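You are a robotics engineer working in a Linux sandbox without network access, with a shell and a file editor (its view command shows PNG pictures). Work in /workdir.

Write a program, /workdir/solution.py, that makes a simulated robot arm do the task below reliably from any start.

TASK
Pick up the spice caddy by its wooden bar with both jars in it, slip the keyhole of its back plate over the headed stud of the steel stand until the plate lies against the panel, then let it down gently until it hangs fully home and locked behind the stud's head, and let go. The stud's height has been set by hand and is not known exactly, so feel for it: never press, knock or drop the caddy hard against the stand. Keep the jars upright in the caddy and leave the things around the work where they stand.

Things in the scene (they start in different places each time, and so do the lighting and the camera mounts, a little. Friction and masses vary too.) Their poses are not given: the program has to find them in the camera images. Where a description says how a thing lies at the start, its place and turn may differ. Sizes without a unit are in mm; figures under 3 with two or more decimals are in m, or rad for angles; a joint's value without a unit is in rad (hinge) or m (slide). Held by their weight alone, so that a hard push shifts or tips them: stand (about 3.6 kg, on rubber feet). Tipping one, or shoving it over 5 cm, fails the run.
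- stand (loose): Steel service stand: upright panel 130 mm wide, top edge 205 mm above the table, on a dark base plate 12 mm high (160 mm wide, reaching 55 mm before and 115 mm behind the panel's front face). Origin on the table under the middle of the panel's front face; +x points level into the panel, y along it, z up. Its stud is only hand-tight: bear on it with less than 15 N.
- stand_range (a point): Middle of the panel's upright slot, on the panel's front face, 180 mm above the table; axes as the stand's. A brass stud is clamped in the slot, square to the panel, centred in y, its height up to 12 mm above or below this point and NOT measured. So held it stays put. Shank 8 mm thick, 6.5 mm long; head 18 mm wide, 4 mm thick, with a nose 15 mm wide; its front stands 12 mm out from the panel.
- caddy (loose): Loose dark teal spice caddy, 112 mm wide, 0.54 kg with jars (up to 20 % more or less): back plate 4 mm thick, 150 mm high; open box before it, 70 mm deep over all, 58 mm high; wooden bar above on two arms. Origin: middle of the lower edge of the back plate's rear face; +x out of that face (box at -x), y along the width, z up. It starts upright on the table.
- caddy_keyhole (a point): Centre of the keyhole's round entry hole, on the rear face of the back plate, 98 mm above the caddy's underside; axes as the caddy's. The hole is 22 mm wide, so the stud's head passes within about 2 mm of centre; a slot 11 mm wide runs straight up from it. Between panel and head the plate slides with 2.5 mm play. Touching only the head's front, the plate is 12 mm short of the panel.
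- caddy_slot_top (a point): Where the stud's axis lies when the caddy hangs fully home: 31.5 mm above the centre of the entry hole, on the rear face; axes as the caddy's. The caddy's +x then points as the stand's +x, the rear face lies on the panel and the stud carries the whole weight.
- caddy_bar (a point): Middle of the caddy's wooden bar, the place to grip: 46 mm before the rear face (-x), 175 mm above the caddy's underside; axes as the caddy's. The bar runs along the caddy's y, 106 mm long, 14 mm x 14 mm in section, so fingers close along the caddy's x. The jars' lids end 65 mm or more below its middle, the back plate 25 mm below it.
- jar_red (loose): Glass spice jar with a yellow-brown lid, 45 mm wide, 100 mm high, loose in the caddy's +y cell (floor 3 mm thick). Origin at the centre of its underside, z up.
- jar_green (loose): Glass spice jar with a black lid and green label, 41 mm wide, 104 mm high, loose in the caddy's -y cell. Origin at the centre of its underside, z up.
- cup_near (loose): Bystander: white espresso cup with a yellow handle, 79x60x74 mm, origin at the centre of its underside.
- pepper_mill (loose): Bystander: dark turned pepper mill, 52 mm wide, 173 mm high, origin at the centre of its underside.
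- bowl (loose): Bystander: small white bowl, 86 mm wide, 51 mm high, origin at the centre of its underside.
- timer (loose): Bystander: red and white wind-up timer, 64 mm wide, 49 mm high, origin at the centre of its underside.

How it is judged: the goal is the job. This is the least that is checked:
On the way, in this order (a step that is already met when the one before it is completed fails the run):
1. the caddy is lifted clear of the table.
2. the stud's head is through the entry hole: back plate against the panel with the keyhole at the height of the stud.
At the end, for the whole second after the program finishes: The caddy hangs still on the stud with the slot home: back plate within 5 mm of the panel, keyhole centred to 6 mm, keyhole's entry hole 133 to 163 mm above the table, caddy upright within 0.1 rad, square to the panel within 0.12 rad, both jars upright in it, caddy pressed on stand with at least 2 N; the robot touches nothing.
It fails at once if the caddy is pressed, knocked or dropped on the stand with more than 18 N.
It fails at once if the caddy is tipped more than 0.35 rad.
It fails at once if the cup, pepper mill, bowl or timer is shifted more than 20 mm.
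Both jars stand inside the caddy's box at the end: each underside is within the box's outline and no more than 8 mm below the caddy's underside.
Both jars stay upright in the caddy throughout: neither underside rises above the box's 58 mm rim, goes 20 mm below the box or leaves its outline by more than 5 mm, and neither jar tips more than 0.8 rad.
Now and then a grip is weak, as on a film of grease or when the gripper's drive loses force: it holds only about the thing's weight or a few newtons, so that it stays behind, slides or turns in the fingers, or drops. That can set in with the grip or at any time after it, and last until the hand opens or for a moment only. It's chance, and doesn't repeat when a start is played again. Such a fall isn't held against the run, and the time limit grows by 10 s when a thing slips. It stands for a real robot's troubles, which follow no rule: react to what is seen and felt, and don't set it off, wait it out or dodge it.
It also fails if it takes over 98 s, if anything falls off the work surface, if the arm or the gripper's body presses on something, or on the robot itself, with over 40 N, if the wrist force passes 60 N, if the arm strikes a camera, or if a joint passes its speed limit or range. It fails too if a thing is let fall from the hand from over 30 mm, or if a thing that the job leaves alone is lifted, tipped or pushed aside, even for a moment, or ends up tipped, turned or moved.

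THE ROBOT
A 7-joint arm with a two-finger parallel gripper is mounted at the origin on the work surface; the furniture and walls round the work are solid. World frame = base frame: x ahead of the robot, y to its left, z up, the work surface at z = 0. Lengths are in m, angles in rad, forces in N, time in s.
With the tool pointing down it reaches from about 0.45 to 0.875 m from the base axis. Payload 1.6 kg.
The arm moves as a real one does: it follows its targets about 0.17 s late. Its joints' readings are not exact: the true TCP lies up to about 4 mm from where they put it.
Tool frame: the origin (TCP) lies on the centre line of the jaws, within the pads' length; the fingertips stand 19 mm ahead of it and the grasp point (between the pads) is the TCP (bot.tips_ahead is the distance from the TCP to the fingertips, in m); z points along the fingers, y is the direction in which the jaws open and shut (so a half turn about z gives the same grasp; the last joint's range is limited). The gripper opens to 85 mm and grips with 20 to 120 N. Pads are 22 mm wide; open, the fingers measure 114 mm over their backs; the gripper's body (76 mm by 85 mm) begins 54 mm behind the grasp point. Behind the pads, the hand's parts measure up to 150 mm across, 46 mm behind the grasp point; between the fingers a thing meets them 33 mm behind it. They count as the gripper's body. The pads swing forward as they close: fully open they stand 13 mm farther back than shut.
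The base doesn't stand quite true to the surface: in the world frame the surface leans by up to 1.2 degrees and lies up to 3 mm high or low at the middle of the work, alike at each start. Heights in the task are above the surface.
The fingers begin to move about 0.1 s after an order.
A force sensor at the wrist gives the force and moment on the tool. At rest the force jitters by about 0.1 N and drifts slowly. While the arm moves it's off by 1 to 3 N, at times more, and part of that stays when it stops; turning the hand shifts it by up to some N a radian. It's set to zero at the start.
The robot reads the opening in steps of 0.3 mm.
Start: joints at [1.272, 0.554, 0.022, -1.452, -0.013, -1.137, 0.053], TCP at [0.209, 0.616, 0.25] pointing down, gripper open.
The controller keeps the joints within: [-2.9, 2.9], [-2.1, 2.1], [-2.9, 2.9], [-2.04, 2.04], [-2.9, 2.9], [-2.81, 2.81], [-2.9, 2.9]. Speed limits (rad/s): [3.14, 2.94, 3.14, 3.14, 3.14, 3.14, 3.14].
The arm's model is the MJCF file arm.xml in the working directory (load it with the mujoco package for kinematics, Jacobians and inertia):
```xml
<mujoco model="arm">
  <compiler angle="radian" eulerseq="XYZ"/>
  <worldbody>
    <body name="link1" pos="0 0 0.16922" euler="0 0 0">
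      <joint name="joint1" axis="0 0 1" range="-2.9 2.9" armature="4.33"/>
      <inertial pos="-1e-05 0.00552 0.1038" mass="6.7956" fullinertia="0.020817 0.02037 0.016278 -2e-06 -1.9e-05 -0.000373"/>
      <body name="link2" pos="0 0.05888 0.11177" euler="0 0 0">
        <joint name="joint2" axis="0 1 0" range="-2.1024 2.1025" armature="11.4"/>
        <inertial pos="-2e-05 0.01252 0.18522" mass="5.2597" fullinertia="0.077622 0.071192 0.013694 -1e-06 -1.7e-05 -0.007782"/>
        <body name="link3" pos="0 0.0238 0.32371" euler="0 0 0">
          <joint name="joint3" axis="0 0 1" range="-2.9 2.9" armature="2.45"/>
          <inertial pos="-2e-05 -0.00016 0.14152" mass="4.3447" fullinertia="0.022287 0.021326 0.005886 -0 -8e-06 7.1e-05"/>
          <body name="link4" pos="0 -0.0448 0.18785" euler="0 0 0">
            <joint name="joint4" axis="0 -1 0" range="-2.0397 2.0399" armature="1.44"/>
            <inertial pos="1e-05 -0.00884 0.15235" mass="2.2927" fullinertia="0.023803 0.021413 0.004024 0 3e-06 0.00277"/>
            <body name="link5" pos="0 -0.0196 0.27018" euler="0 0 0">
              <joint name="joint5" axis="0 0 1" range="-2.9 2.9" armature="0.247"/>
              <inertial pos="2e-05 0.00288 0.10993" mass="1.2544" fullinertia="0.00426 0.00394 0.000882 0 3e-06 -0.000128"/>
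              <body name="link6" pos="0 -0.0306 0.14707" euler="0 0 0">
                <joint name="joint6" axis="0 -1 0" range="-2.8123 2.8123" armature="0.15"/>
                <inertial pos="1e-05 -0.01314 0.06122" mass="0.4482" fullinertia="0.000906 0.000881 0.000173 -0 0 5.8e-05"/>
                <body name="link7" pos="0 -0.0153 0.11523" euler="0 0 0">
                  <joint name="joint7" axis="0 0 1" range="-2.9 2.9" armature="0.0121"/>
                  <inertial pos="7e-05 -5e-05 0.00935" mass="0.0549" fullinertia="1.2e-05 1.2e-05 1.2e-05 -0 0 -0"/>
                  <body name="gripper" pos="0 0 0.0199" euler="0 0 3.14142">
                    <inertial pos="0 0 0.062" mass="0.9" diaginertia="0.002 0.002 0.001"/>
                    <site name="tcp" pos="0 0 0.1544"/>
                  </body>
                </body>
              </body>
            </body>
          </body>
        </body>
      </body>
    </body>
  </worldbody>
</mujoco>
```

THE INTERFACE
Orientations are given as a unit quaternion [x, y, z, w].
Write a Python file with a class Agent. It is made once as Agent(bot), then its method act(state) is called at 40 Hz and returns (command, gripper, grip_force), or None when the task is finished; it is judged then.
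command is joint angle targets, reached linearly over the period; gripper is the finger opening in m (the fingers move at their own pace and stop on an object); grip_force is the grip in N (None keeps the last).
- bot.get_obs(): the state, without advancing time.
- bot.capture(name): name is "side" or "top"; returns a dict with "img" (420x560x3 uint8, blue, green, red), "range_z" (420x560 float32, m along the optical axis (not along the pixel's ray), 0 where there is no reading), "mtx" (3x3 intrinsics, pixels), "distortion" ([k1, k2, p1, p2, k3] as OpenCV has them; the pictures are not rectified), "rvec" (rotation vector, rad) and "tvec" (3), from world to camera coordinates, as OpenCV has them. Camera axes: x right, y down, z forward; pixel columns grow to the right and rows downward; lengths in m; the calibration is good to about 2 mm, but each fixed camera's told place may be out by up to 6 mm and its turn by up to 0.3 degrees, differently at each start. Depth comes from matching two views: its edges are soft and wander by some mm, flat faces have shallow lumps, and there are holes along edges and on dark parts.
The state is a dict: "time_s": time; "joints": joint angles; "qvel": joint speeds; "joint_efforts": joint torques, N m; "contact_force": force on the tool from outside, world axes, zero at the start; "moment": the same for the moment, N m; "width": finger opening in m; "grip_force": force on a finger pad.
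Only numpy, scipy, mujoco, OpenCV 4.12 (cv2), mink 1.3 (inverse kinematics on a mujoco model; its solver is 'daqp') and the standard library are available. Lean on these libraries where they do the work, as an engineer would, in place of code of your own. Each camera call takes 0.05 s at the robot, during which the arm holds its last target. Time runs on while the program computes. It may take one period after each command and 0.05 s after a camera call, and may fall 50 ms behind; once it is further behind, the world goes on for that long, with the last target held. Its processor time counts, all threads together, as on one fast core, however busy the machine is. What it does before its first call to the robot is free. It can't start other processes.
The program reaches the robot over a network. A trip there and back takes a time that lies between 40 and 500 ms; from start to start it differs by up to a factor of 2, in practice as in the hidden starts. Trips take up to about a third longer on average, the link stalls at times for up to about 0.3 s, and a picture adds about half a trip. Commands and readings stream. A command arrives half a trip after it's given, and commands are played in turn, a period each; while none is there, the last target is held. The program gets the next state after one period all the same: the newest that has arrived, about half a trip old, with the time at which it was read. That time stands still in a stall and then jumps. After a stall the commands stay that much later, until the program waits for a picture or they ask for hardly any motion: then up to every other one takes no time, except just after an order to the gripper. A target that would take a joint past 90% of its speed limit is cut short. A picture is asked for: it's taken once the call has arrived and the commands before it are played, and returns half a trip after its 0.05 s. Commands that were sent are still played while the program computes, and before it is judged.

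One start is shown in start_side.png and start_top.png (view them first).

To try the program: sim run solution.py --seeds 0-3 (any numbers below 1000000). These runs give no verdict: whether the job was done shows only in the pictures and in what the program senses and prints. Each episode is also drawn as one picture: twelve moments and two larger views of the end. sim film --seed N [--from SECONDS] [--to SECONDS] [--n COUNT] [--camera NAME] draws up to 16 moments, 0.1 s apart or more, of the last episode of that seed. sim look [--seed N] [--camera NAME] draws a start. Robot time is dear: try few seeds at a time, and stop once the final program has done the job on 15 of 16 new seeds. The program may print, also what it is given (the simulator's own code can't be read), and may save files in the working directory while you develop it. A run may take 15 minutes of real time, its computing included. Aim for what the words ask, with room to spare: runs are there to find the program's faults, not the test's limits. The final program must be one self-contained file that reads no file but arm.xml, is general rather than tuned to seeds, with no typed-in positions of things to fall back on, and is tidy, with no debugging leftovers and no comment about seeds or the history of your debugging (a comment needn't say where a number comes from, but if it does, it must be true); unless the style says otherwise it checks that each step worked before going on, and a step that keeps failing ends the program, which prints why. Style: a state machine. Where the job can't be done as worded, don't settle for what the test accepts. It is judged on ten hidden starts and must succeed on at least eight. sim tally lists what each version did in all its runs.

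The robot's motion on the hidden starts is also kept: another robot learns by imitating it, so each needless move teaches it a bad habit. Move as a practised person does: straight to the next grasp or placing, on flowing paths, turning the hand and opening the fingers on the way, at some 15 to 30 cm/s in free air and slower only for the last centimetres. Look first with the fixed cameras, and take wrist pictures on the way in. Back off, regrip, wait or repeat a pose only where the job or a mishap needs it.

View /workdir/start_side.png

View /workdir/start_top.png

```bash
cd /workdir; ls -la; sim --help; sim run --help; sim look --help; sim film --help; nproc; python -V
```

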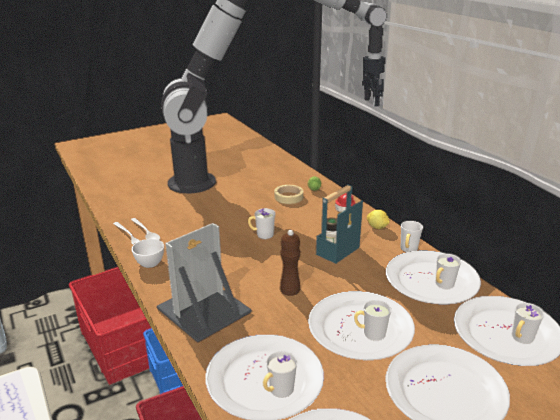

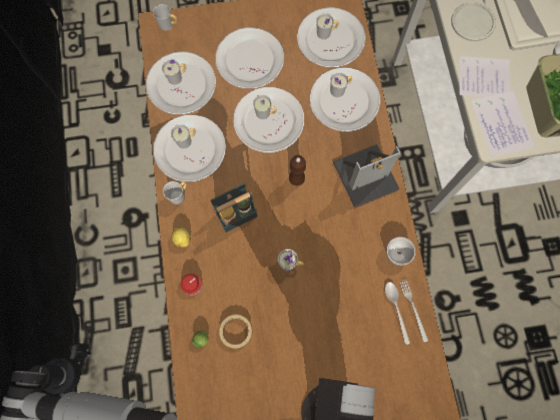

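```text
total 788
drwxr-xr-x  3 agent agent   4096 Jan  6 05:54 .
drwxr-xr-x 23 root  root    4096 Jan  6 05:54 ..
-rw-r--r--  1 agent agent   2410 Jan  1  1970 arm.xml
drwxr-xr-x  2 agent agent   4096 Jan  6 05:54 pics
-rw-r--r--  1 agent agent 419176 Jan  1  1970 start_side.png
-rw-r--r--  1 agent agent 367024 Jan  1  1970 start_top.png
usage: sim [-h] {run,look,film,tally} ...

positional arguments:
  {run,look,film,tally}

options:
  -h, --help            show this help message and exit
usage: sim run [-h] [--seeds SEEDS] [--film] program

positional arguments:
  program

options:
  -h, --help     show this help message and exit
  --seeds SEEDS
  --film
usage: sim look [-h] [--seed SEED] [--camera CAMERA]

options:
  -h, --help       show this help message and exit
  --seed SEED
  --camera CAMERA
usage: sim film [-h] [--seed SEED] [--from START] [--to STOP] [--n N]
                [--camera CAMERA]

options:
  -h, --help       show this help message and exit
  --seed SEED
  --from START
  --to STOP
  --n N
  --camera CAMERA
4
Python 3.13.15
```

```bash
cd /workdir; mkdir -p dev data; cat > dev/cap.py <<'E'
import numpy as np, pickle, time, os
class Agent:
    def __init__(s,bot):
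        s.bot=bot; s.n=0
    def act(s,st):
        b=s.bot
        print(st, [a for a in dir(b) if not a.startswith('_')], b.tips_ahead)
        d={}
        for k in range(2):
            for c in ('side','top'):
                d[c+str(k)]=b.capture(c); print(b.get_obs()['time_s'])
        i=len(os.listdir('/workdir/data'))
        fn='/workdir/data/cap_%d.pkl'%(int(abs(d['top0']['tvec'][0])*1e7))
        pickle.dump(d,open(fn,'wb')); print(fn)
        return None
E
sim run dev/cap.py --seeds 0-5; ls data pics
```

```text
seed 0: ran (2.35 s)
  peaks (forces smoothed over 0.04 s; joint_speed as a share of its limit): {'wrist_N': 0.02, 'joint_speed': 0.0}
  printed:
    {'time_s': 0.0, 'joints': array([ 1.27218284,  0.55371317,  0.02246542, -1.45252753, -0.01292555,
           -1.13657187,  0.05280406]), 'qvel': array([-1.10750135e-03, -2.30867153e-04, -7.92305595e-04, -2.04139416e-04,
           -1.98596914e-04,  2.19253811e-03, -6.63680221e-05]), 'joint_efforts': array([ 3.17135123e-01, -4.57533838e+01, -1.56666069e+00,  1.26089969e+01,
           -5.16167113e-01, -2.93525602e-02,  5.63589373e-03]), 'contact_force': array([0., 0., 0.]), 'moment': array([-0.00380163, -0.00245903, -0.00571825]), 'grip_force': 0.0, 'width': 0.085514} ['IKError', 'capture', 'get_obs', 'tips_ahead'] 0.019
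    0.1917
    0.4583
    0.7167
    0.9667
    /workdir/data/cap_1343909.pkl
seed 1: ran (2.68 s)
  peaks (forces smoothed over 0.04 s; joint_speed as a share of its limit): {'wrist_N': 0.02, 'joint_speed': 0.0}
  printed:
    {'time_s': 0.0, 'joints': array([ 1.27218541,  0.55371552,  0.02246184, -1.45253009, -0.01292482,
           -1.13656508,  0.05279899]), 'qvel': array([-9.64890908e-04,  1.31312308e-04,  1.06832460e-03,  6.39536963e-04,
           -7.61791499e-05,  1.45227858e-03,  2.13031827e-04]), 'joint_efforts': array([ 3.17958233e-01, -4.57472591e+01, -1.56371631e+00,  1.26162877e+01,
           -5.10711292e-01, -2.70002396e-02,  5.53999713e-03]), 'contact_force': array([0., 0., 0.]), 'moment': array([ 0.00564283, -0.01291053,  0.00381971]), 'grip_force': 0.0, 'width': 0.085514} ['IKError', 'capture', 'get_obs', 'tips_ahead'] 0.019
    0.2417
    0.5833
    0.95
    1.275
    /workdir/data/cap_1491574.pkl
seed 2: ran (2.77 s)
  peaks (forces smoothed over 0.04 s; joint_speed as a share of its limit): {'wrist_N': 0.02, 'joint_speed': 0.0}
  printed:
    {'time_s': 0.0, 'joints': array([ 1.27218886,  0.55371561,  0.02246349, -1.45252777, -0.01292762,
           -1.13656302,  0.0528007 ]), 'qvel': array([ 4.75669652e-04,  5.20419828e-04,  5.99809571e-04, -9.15117382e-04,
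           -1.96568936e-04,  9.54667934e-04, -8.84291306e-05]), 'joint_efforts': array([ 3.17024631e-01, -4.57528809e+01, -1.57287019e+00,  1.26089301e+01,
           -5.14489181e-01, -2.89368844e-02, -9.88956496e-04]), 'contact_force': array([0., 0., 0.]), 'moment': array([ 0.00142113,  0.00741411, -0.004038  ]), 'grip_force': 0.0, 'width': 0.085514} ['IKError', 'capture', 'get_obs', 'tips_ahead'] 0.019
    0.2833
    0.6417
    0.975
    1.35
    /workdir/data/cap_1369041.pkl
seed 3: ran (2.54 s)
  peaks (forces smoothed over 0.04 s; joint_speed as a share of its limit): {'wrist_N': 0.02, 'joint_speed': 0.0}
  printed:
    {'time_s': 0.0, 'joints': array([ 1.27218637,  0.55371515,  0.02246093, -1.45252806, -0.01292137,
           -1.13656643,  0.05280151]), 'qvel': array([-3.33902799e-05,  7.12894332e-04, -1.77088443e-04, -6.88051652e-04,
           -6.69051690e-04,  1.18632554e-04, -2.15607455e-04]), 'joint_efforts': array([ 3.23242816e-01, -4.57502654e+01, -1.56967254e+00,  1.26033367e+01,
           -5.14648413e-01, -2.53819447e-02,  6.81825184e-03]), 'contact_force': array([0., 0., 0.]), 'moment': array([-0.00375555, -0.00522089, -0.00798365]), 'grip_force': 0.0, 'width': 0.085514} ['IKError', 'capture', 'get_obs', 'tips_ahead'] 0.019
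    0.225
    0.5167
    0.85
    1.1417
    /workdir/data/cap_1174438.pkl
seed 4: ran (2.88 s)
  peaks (forces smoothed over 0.04 s; joint_speed as a share of its limit): {'wrist_N': 0.02, 'joint_speed': 0.0}
  printed:
    {'time_s': 0.0, 'joints': array([ 1.27218601,  0.55371563,  0.02246277, -1.45252601, -0.01292429,
           -1.13656661,  0.05279594]), 'qvel': array([-4.14232944e-04, -2.60045974e-04, -4.32353446e-04,  2.58632590e-05,
           -2.95018814e-04,  5.16662869e-04, -2.18136033e-04]), 'joint_efforts': array([ 3.19222592e-01, -4.57578377e+01, -1.57191071e+00,  1.26100533e+01,
           -5.17434623e-01, -2.08738185e-02, -2.47266852e-03]), 'contact_force': array([0., 0., 0.]), 'moment': array([ 0.01482896, -0.01065078,  0.01592461]), 'grip_force': 0.0, 'width': 0.085514} ['IKError', 'capture', 'get_obs', 'tips_ahead'] 0.019
    0.3
    0.7083
    1.075
    1.425
    /workdir/data/cap_1455717.pkl
seed 5: ran (2.64 s)
  peaks (forces smoothed over 0.04 s; joint_speed as a share of its limit): {'wrist_N': 0.02, 'joint_speed': 0.0}
  printed:
    {'time_s': 0.0, 'joints': array([ 1.27218657,  0.55371291,  0.0224621 , -1.45253198, -0.0129238 ,
           -1.13656983,  0.05279516]), 'qvel': array([-0.0006106 , -0.00069145,  0.00031193, -0.00021934, -0.00023918,
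           -0.00051798, -0.00078357]), 'joint_efforts': array([ 3.21777197e-01, -4.57593253e+01, -1.56629731e+00,  1.26005175e+01,
           -5.18539842e-01, -3.04579480e-02,  8.13529830e-03]), 'contact_force': array([0., 0., 0.]), 'moment': array([-0.00125322,  0.00335447,  0.00537725]), 'grip_force': 0.0, 'width': 0.085514} ['IKError', 'capture', 'get_obs', 'tips_ahead'] 0.019
    0.425
    0.7
    0.9833
    1.2417
    /workdir/data/cap_1320752.pkl
6 run
data:
cap_1174438.pkl
cap_1320752.pkl
cap_1343909.pkl
cap_1369041.pkl
cap_1455717.pkl
cap_1491574.pkl

pics:
```

```bash
cd /workdir; i=0; for n in 1343909 1491574 1369041 1174438 1455717 1320752; do mv data/cap_$n.pkl data/s$i.pkl; i=$((i+1)); done
cat > dev/v.py <<'E'
import pickle,numpy as np,cv2
np.set_printoptions(precision=4,suppress=True)
rows=[]
for i in range(6):
    d=pickle.load(open(f'data/s{i}.pkl','rb'))
    for c in('side0','top0'):
        x=d[c];R=cv2.Rodrigues(x['rvec'])[0]
        print(i,c,-R.T@x['tvec'],R[2],x['mtx'][0,0],x['mtx'][:2,2],x['distortion'])
    rows.append(np.hstack([d['side0']['img'],d['top0']['img']]))
cv2.imwrite('dev/a.png',np.vstack(rows[:3]));cv2.imwrite('dev/b.png',np.vstack(rows[3:]))
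E
python dev/v.py
```

View /workdir/dev/a.png

View /workdir/dev/b.png

```text
0 side0 [ 1.6814 -0.5898  0.817 ] [-0.7712  0.4257 -0.4733] 551.3536786713604 [277.8589 214.6706] [-0.0543  0.      0.      0.      0.    ]
0 top0 [0.1632 0.1126 1.6444] [ 0.2732 -0.0394 -0.9612] 535.8903613659771 [280.4732 207.9016] [0.0323 0.     0.     0.     0.    ]
1 side0 [ 1.6988 -0.5848  0.8404] [-0.7668  0.4105 -0.4934] 551.3536786713604 [277.8589 214.6706] [-0.0543  0.      0.      0.      0.    ]
1 top0 [0.163  0.102  1.6399] [ 0.2537 -0.0426 -0.9663] 535.8903613659771 [280.4732 207.9016] [0.0323 0.     0.     0.     0.    ]
2 side0 [ 1.7039 -0.5898  0.8355] [-0.7618  0.4363 -0.4788] 551.3536786713604 [277.8589 214.6706] [-0.0543  0.      0.      0.      0.    ]
2 top0 [0.149  0.0944 1.6686] [ 0.2688 -0.0345 -0.9626] 535.8903613659771 [280.4732 207.9016] [0.0323 0.     0.     0.     0.    ]
3 side0 [ 1.6809 -0.5923  0.832 ] [-0.7502  0.4403 -0.4933] 551.3536786713604 [277.8589 214.6706] [-0.0543  0.      0.      0.      0.    ]
3 top0 [0.1643 0.094  1.6637] [ 0.2591 -0.0355 -0.9652] 535.8903613659771 [280.4732 207.9016] [0.0323 0.     0.     0.     0.    ]
4 side0 [ 1.6878 -0.5835  0.8408] [-0.7673  0.4181 -0.4863] 551.3536786713604 [277.8589 214.6706] [-0.0543  0.      0.      0.      0.    ]
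4 top0 [0.1652 0.1002 1.6365] [ 0.2739 -0.0455 -0.9607] 535.8903613659771 [280.4732 207.9016] [0.0323 0.     0.     0.     0.    ]
5 side0 [ 1.7099 -0.595   0.8263] [-0.7667  0.4348 -0.4724] 551.3536786713604 [277.8589 214.6706] [-0.0543  0.      0.      0.      0.    ]
5 top0 [0.1394 0.1003 1.6663] [ 0.2783 -0.0411 -0.9596] 535.8903613659771 [280.4732 207.9016] [0.0323 0.     0.     0.     0.    ]
```

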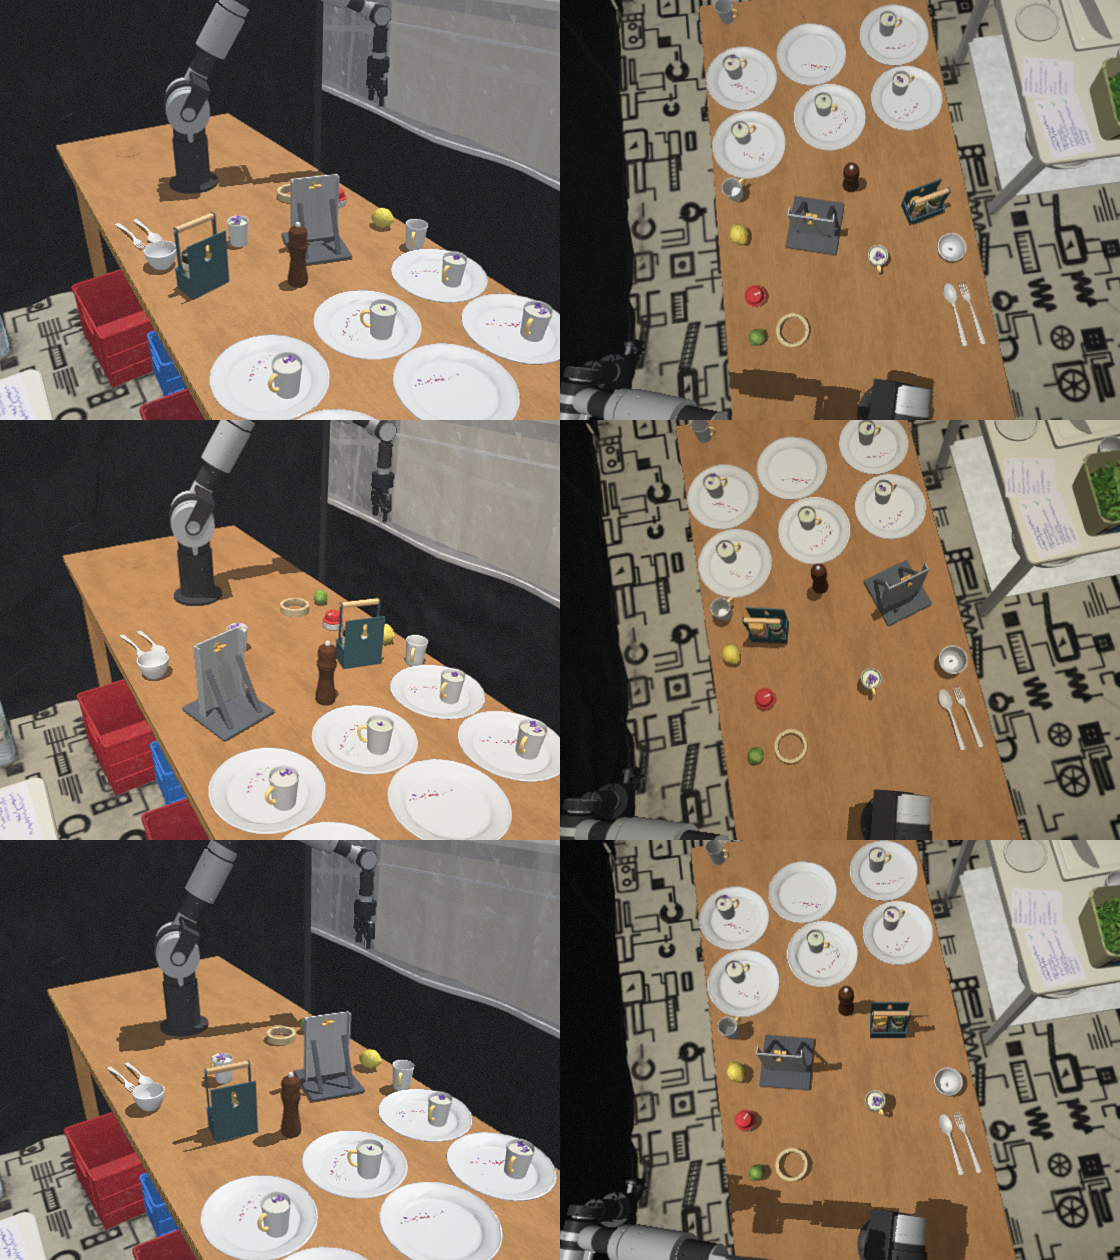

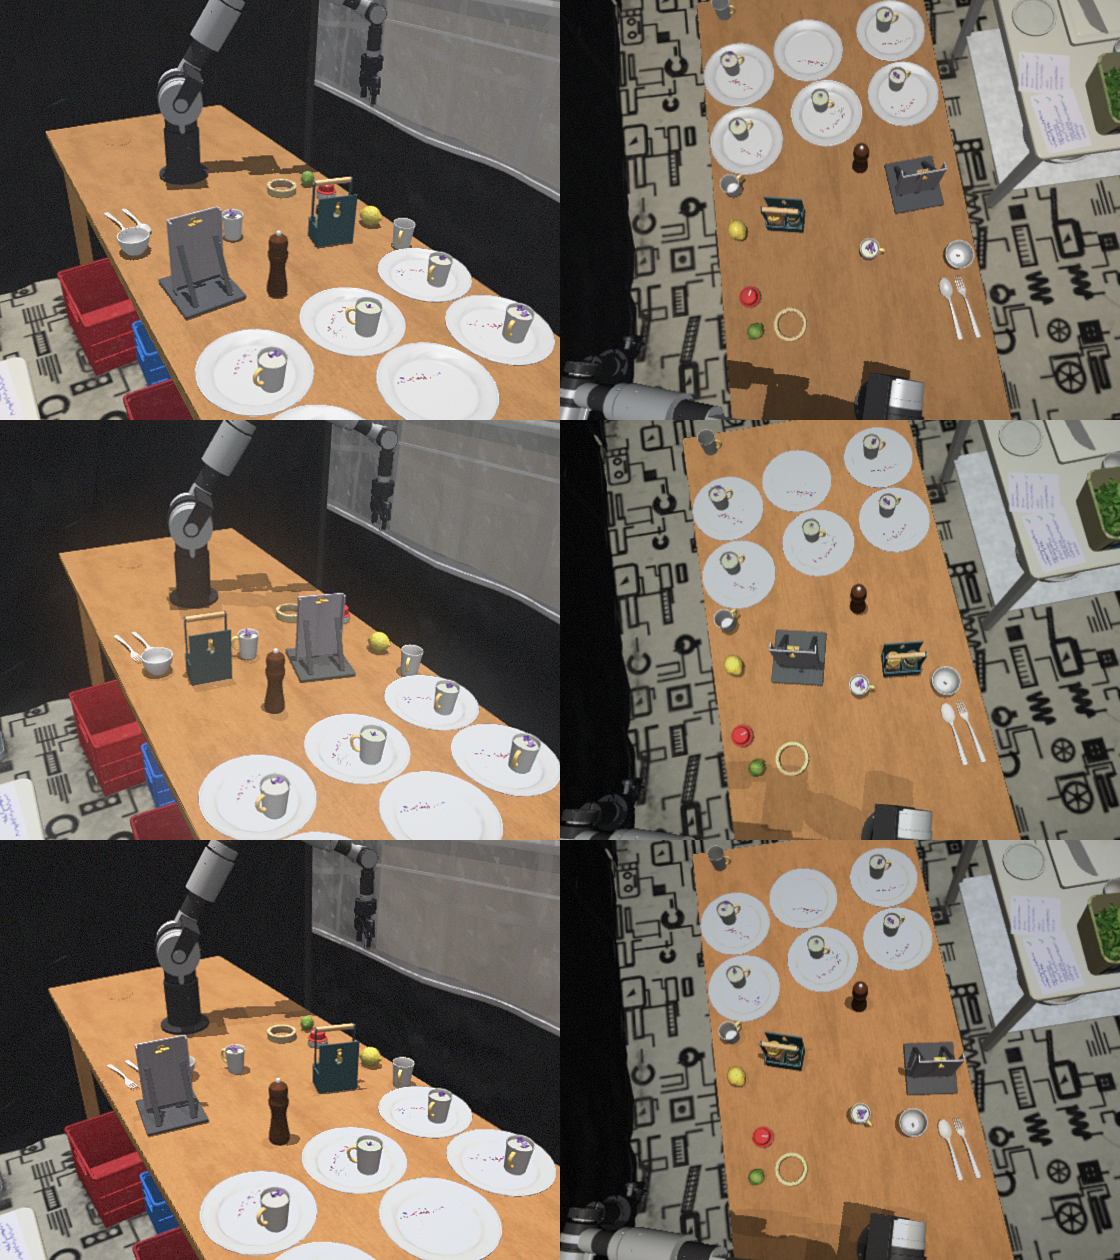

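```bash
cd /workdir; cat > dev/common.py <<'E'
import pickle,numpy as np,cv2
np.set_printoptions(precision=4,suppress=True,linewidth=160)
def load(i): return pickle.load(open(f'/workdir/data/s{i}.pkl','rb'))
def cloud(x):
    h,w=x['range_z'].shape
    uv=np.stack(np.meshgrid(np.arange(w),np.arange(h)),-1).reshape(-1,1,2).astype(np.float64)
    n=cv2.undistortPoints(uv,x['mtx'],np.array(x['distortion'])).reshape(h,w,2)
    z=x['range_z'];P=np.dstack([n*z[...,None],z]);R=cv2.Rodrigues(x['rvec'])[0]
    W=(P-x['tvec'])@R; W[z<=0]=np.nan
    return W
def proj(x,P): return cv2.projectPoints(np.array(P,float).reshape(-1,3),x['rvec'],x['tvec'],x['mtx'],np.array(x['distortion']))[0].reshape(-1,2)
E
cat > dev/v2.py <<'E'
from common import *
import sys
C={0:{'side':[(315,218),(203,255)],'top':[(255,222),(366,200)]},1:{'side':[(225,262),(362,215)],'top':[(338,170),(207,207)]}}
for i in C:
    d=load(i);rows=[[],[]]
    for c in('side','top'):
        x=d[c+'0'];W=cloud(x)
        h=cv2.applyColorMap(np.clip(np.nan_to_num(W[...,2]+.02)/.24*255,0,255).astype(np.uint8),cv2.COLORMAP_TURBO);h[np.isnan(W[...,2])]=0
        for u,v in C[i][c]:
            r=56 if c=='side' else 40
            rows[0].append(cv2.resize(x['img'][v-r:v+r,u-r:u+r],(480,480),interpolation=cv2.INTER_CUBIC))
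            rows[1].append(cv2.resize(h[v-r:v+r,u-r:u+r],(480,480),interpolation=cv2.INTER_NEAREST))
    cv2.imwrite(f'dev/z{i}.png',np.vstack([np.hstack(r) for r in rows]))
    a,b=d['top0'],d['top1'];m=(a['range_z']>0)&(b['range_z']>0)
    print(np.std((a['range_z']-b['range_z'])[m]),np.median(abs(a['range_z']-b['range_z'])[m]),np.std(a['img'].astype(float)-b['img']),a['tvec']-b['tvec'])
E
python dev/v2.py
```

View /workdir/dev/z0.png

View /workdir/dev/z1.png

```text
0.009580026 0.005313039 1.9909543137260863 [0. 0. 0.]
0.009627671 0.005357027 1.9981105273207367 [0. 0. 0.]
```

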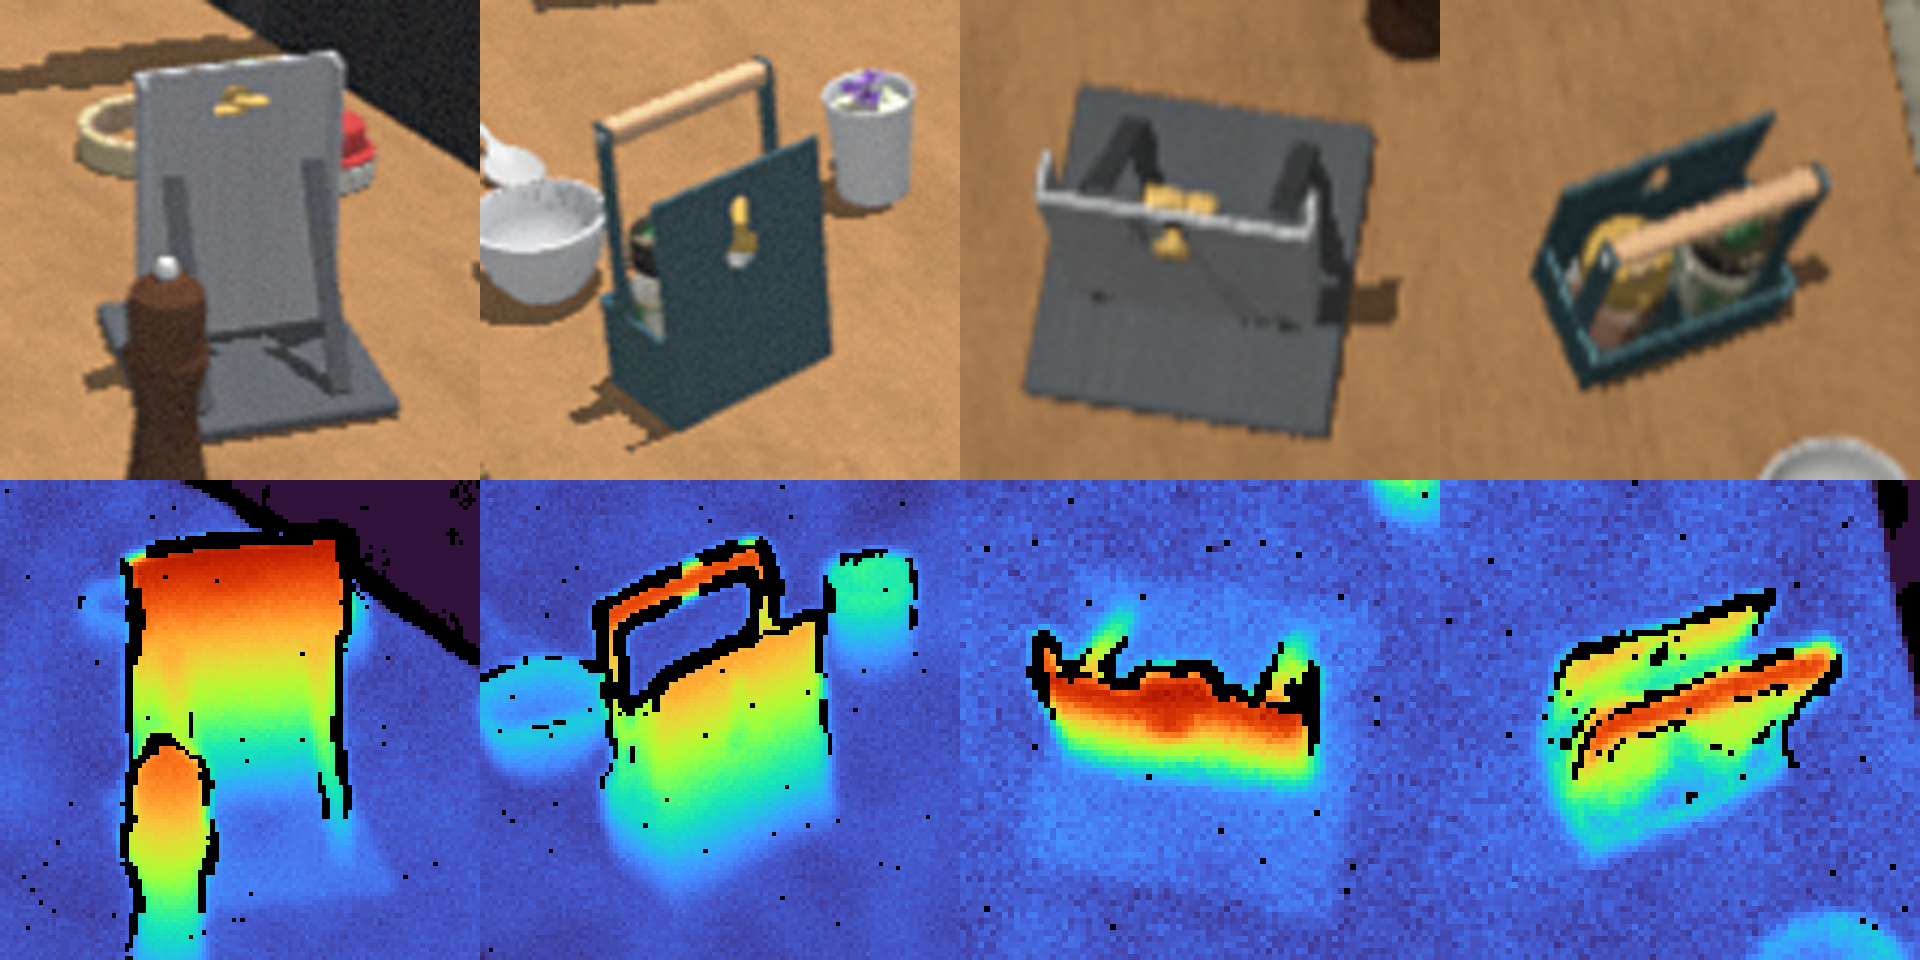

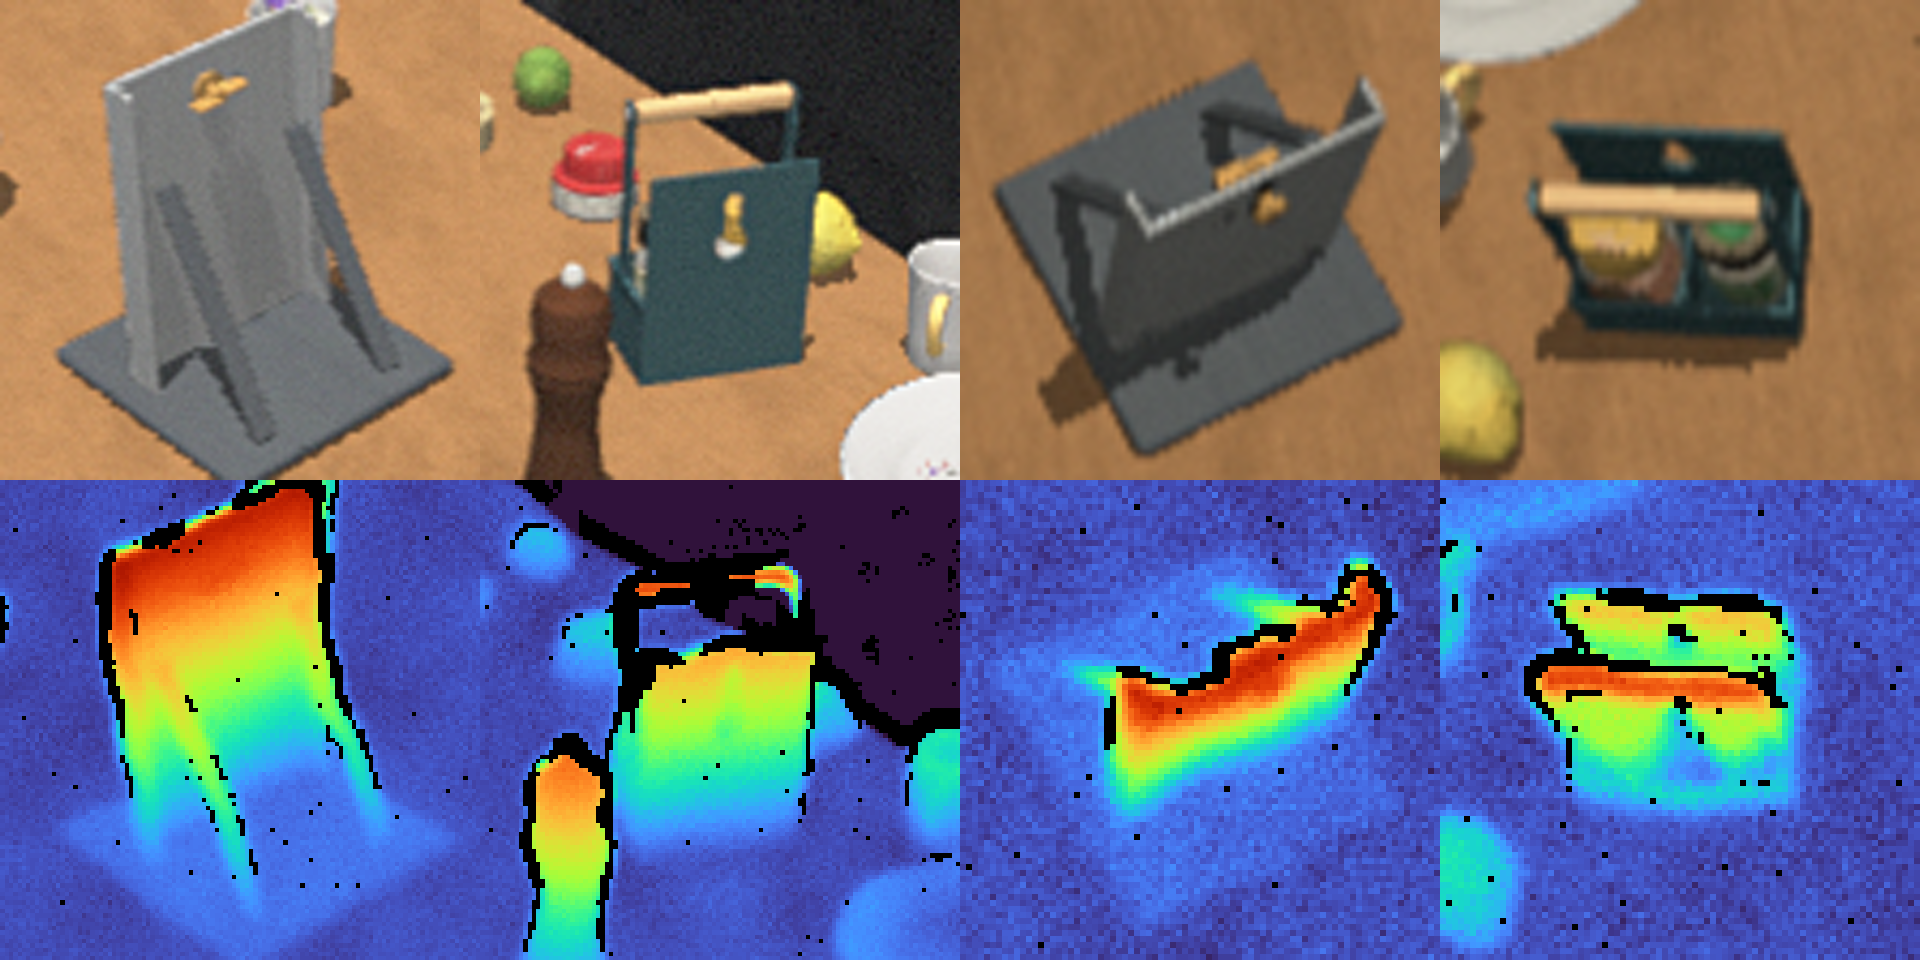

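```bash
cd /workdir; cat > dev/v3.py <<'E'
from common import *
ims=[]
for i in range(6):
    d=load(i);row=[]
    for c in('side','top'):
        x=d[c+'0'];W=cloud(x);im=x['img'].astype(int)
        m=(abs(W[...,2])<.03)&(im[...,2]-im[...,0]>50)&(W[...,0]>.25)&(W[...,0]<.95)&(abs(W[...,1])<.4)
        m=cv2.erode(m.astype(np.uint8),np.ones((5,5)))>0
        P=W[m];A=np.c_[np.ones(len(P)),P[:,0]-.65,P[:,1]]
        k=np.linalg.lstsq(A,P[:,2],rcond=None)[0];print(i,c,k,np.std(P[:,2]-A@k))
        h=W[...,2]-k[0]-k[1]*(W[...,0]-.65)-k[2]*W[...,1]
        v=cv2.applyColorMap(np.clip(np.nan_to_num(h+.01)/.02*255,0,255).astype(np.uint8),cv2.COLORMAP_TURBO);v[~m]=0
        row.append(v)
        mm=(h>.03)&(h<.25)&(W[...,0]>.3)&(W[...,0]<.95)&(abs(W[...,1])<.42)
        if c=='side': o=np.full((420,560,3),255,np.uint8)
        Q=W[mm];o[np.clip((420-(Q[:,0]-.3)*640).astype(int),0,419),np.clip((280-Q[:,1]*640).astype(int),0,559)]=(0,0,255) if c=='side' else (255,0,0)
    row.append(o);ims.append(np.hstack(row))
cv2.imwrite('dev/a.png',np.vstack(ims[:3]))
E
python dev/v3.py
```

View /workdir/dev/a.png

```text
0 side [0.0022 0.0028 0.0048] 0.002528883375146563
0 top [0.005  0.008  0.0008] 0.004694956876254772
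1 side [0.     0.0052 0.0001] 0.002550090183749437
1 top [-0.0004  0.0068  0.0045] 0.004537458655999665
2 side [-0.0015  0.0122  0.0082] 0.0025622493768136328
2 top [0.0048 0.0086 0.0042] 0.004669309506174647
3 side [-0.0006  0.0071 -0.0039] 0.0025234591044508026
3 top [ 0.0003  0.0057 -0.0046] 0.004733737566236908
4 side [0.0033 0.0062 0.005 ] 0.002461389285045701
4 top [-0.0027  0.0054  0.0013] 0.004554408525377224
5 side [0.0013 0.0062 0.0038] 0.002517402696105402
5 top [-0.0019  0.0073 -0.0006] 0.004860354045792387
```

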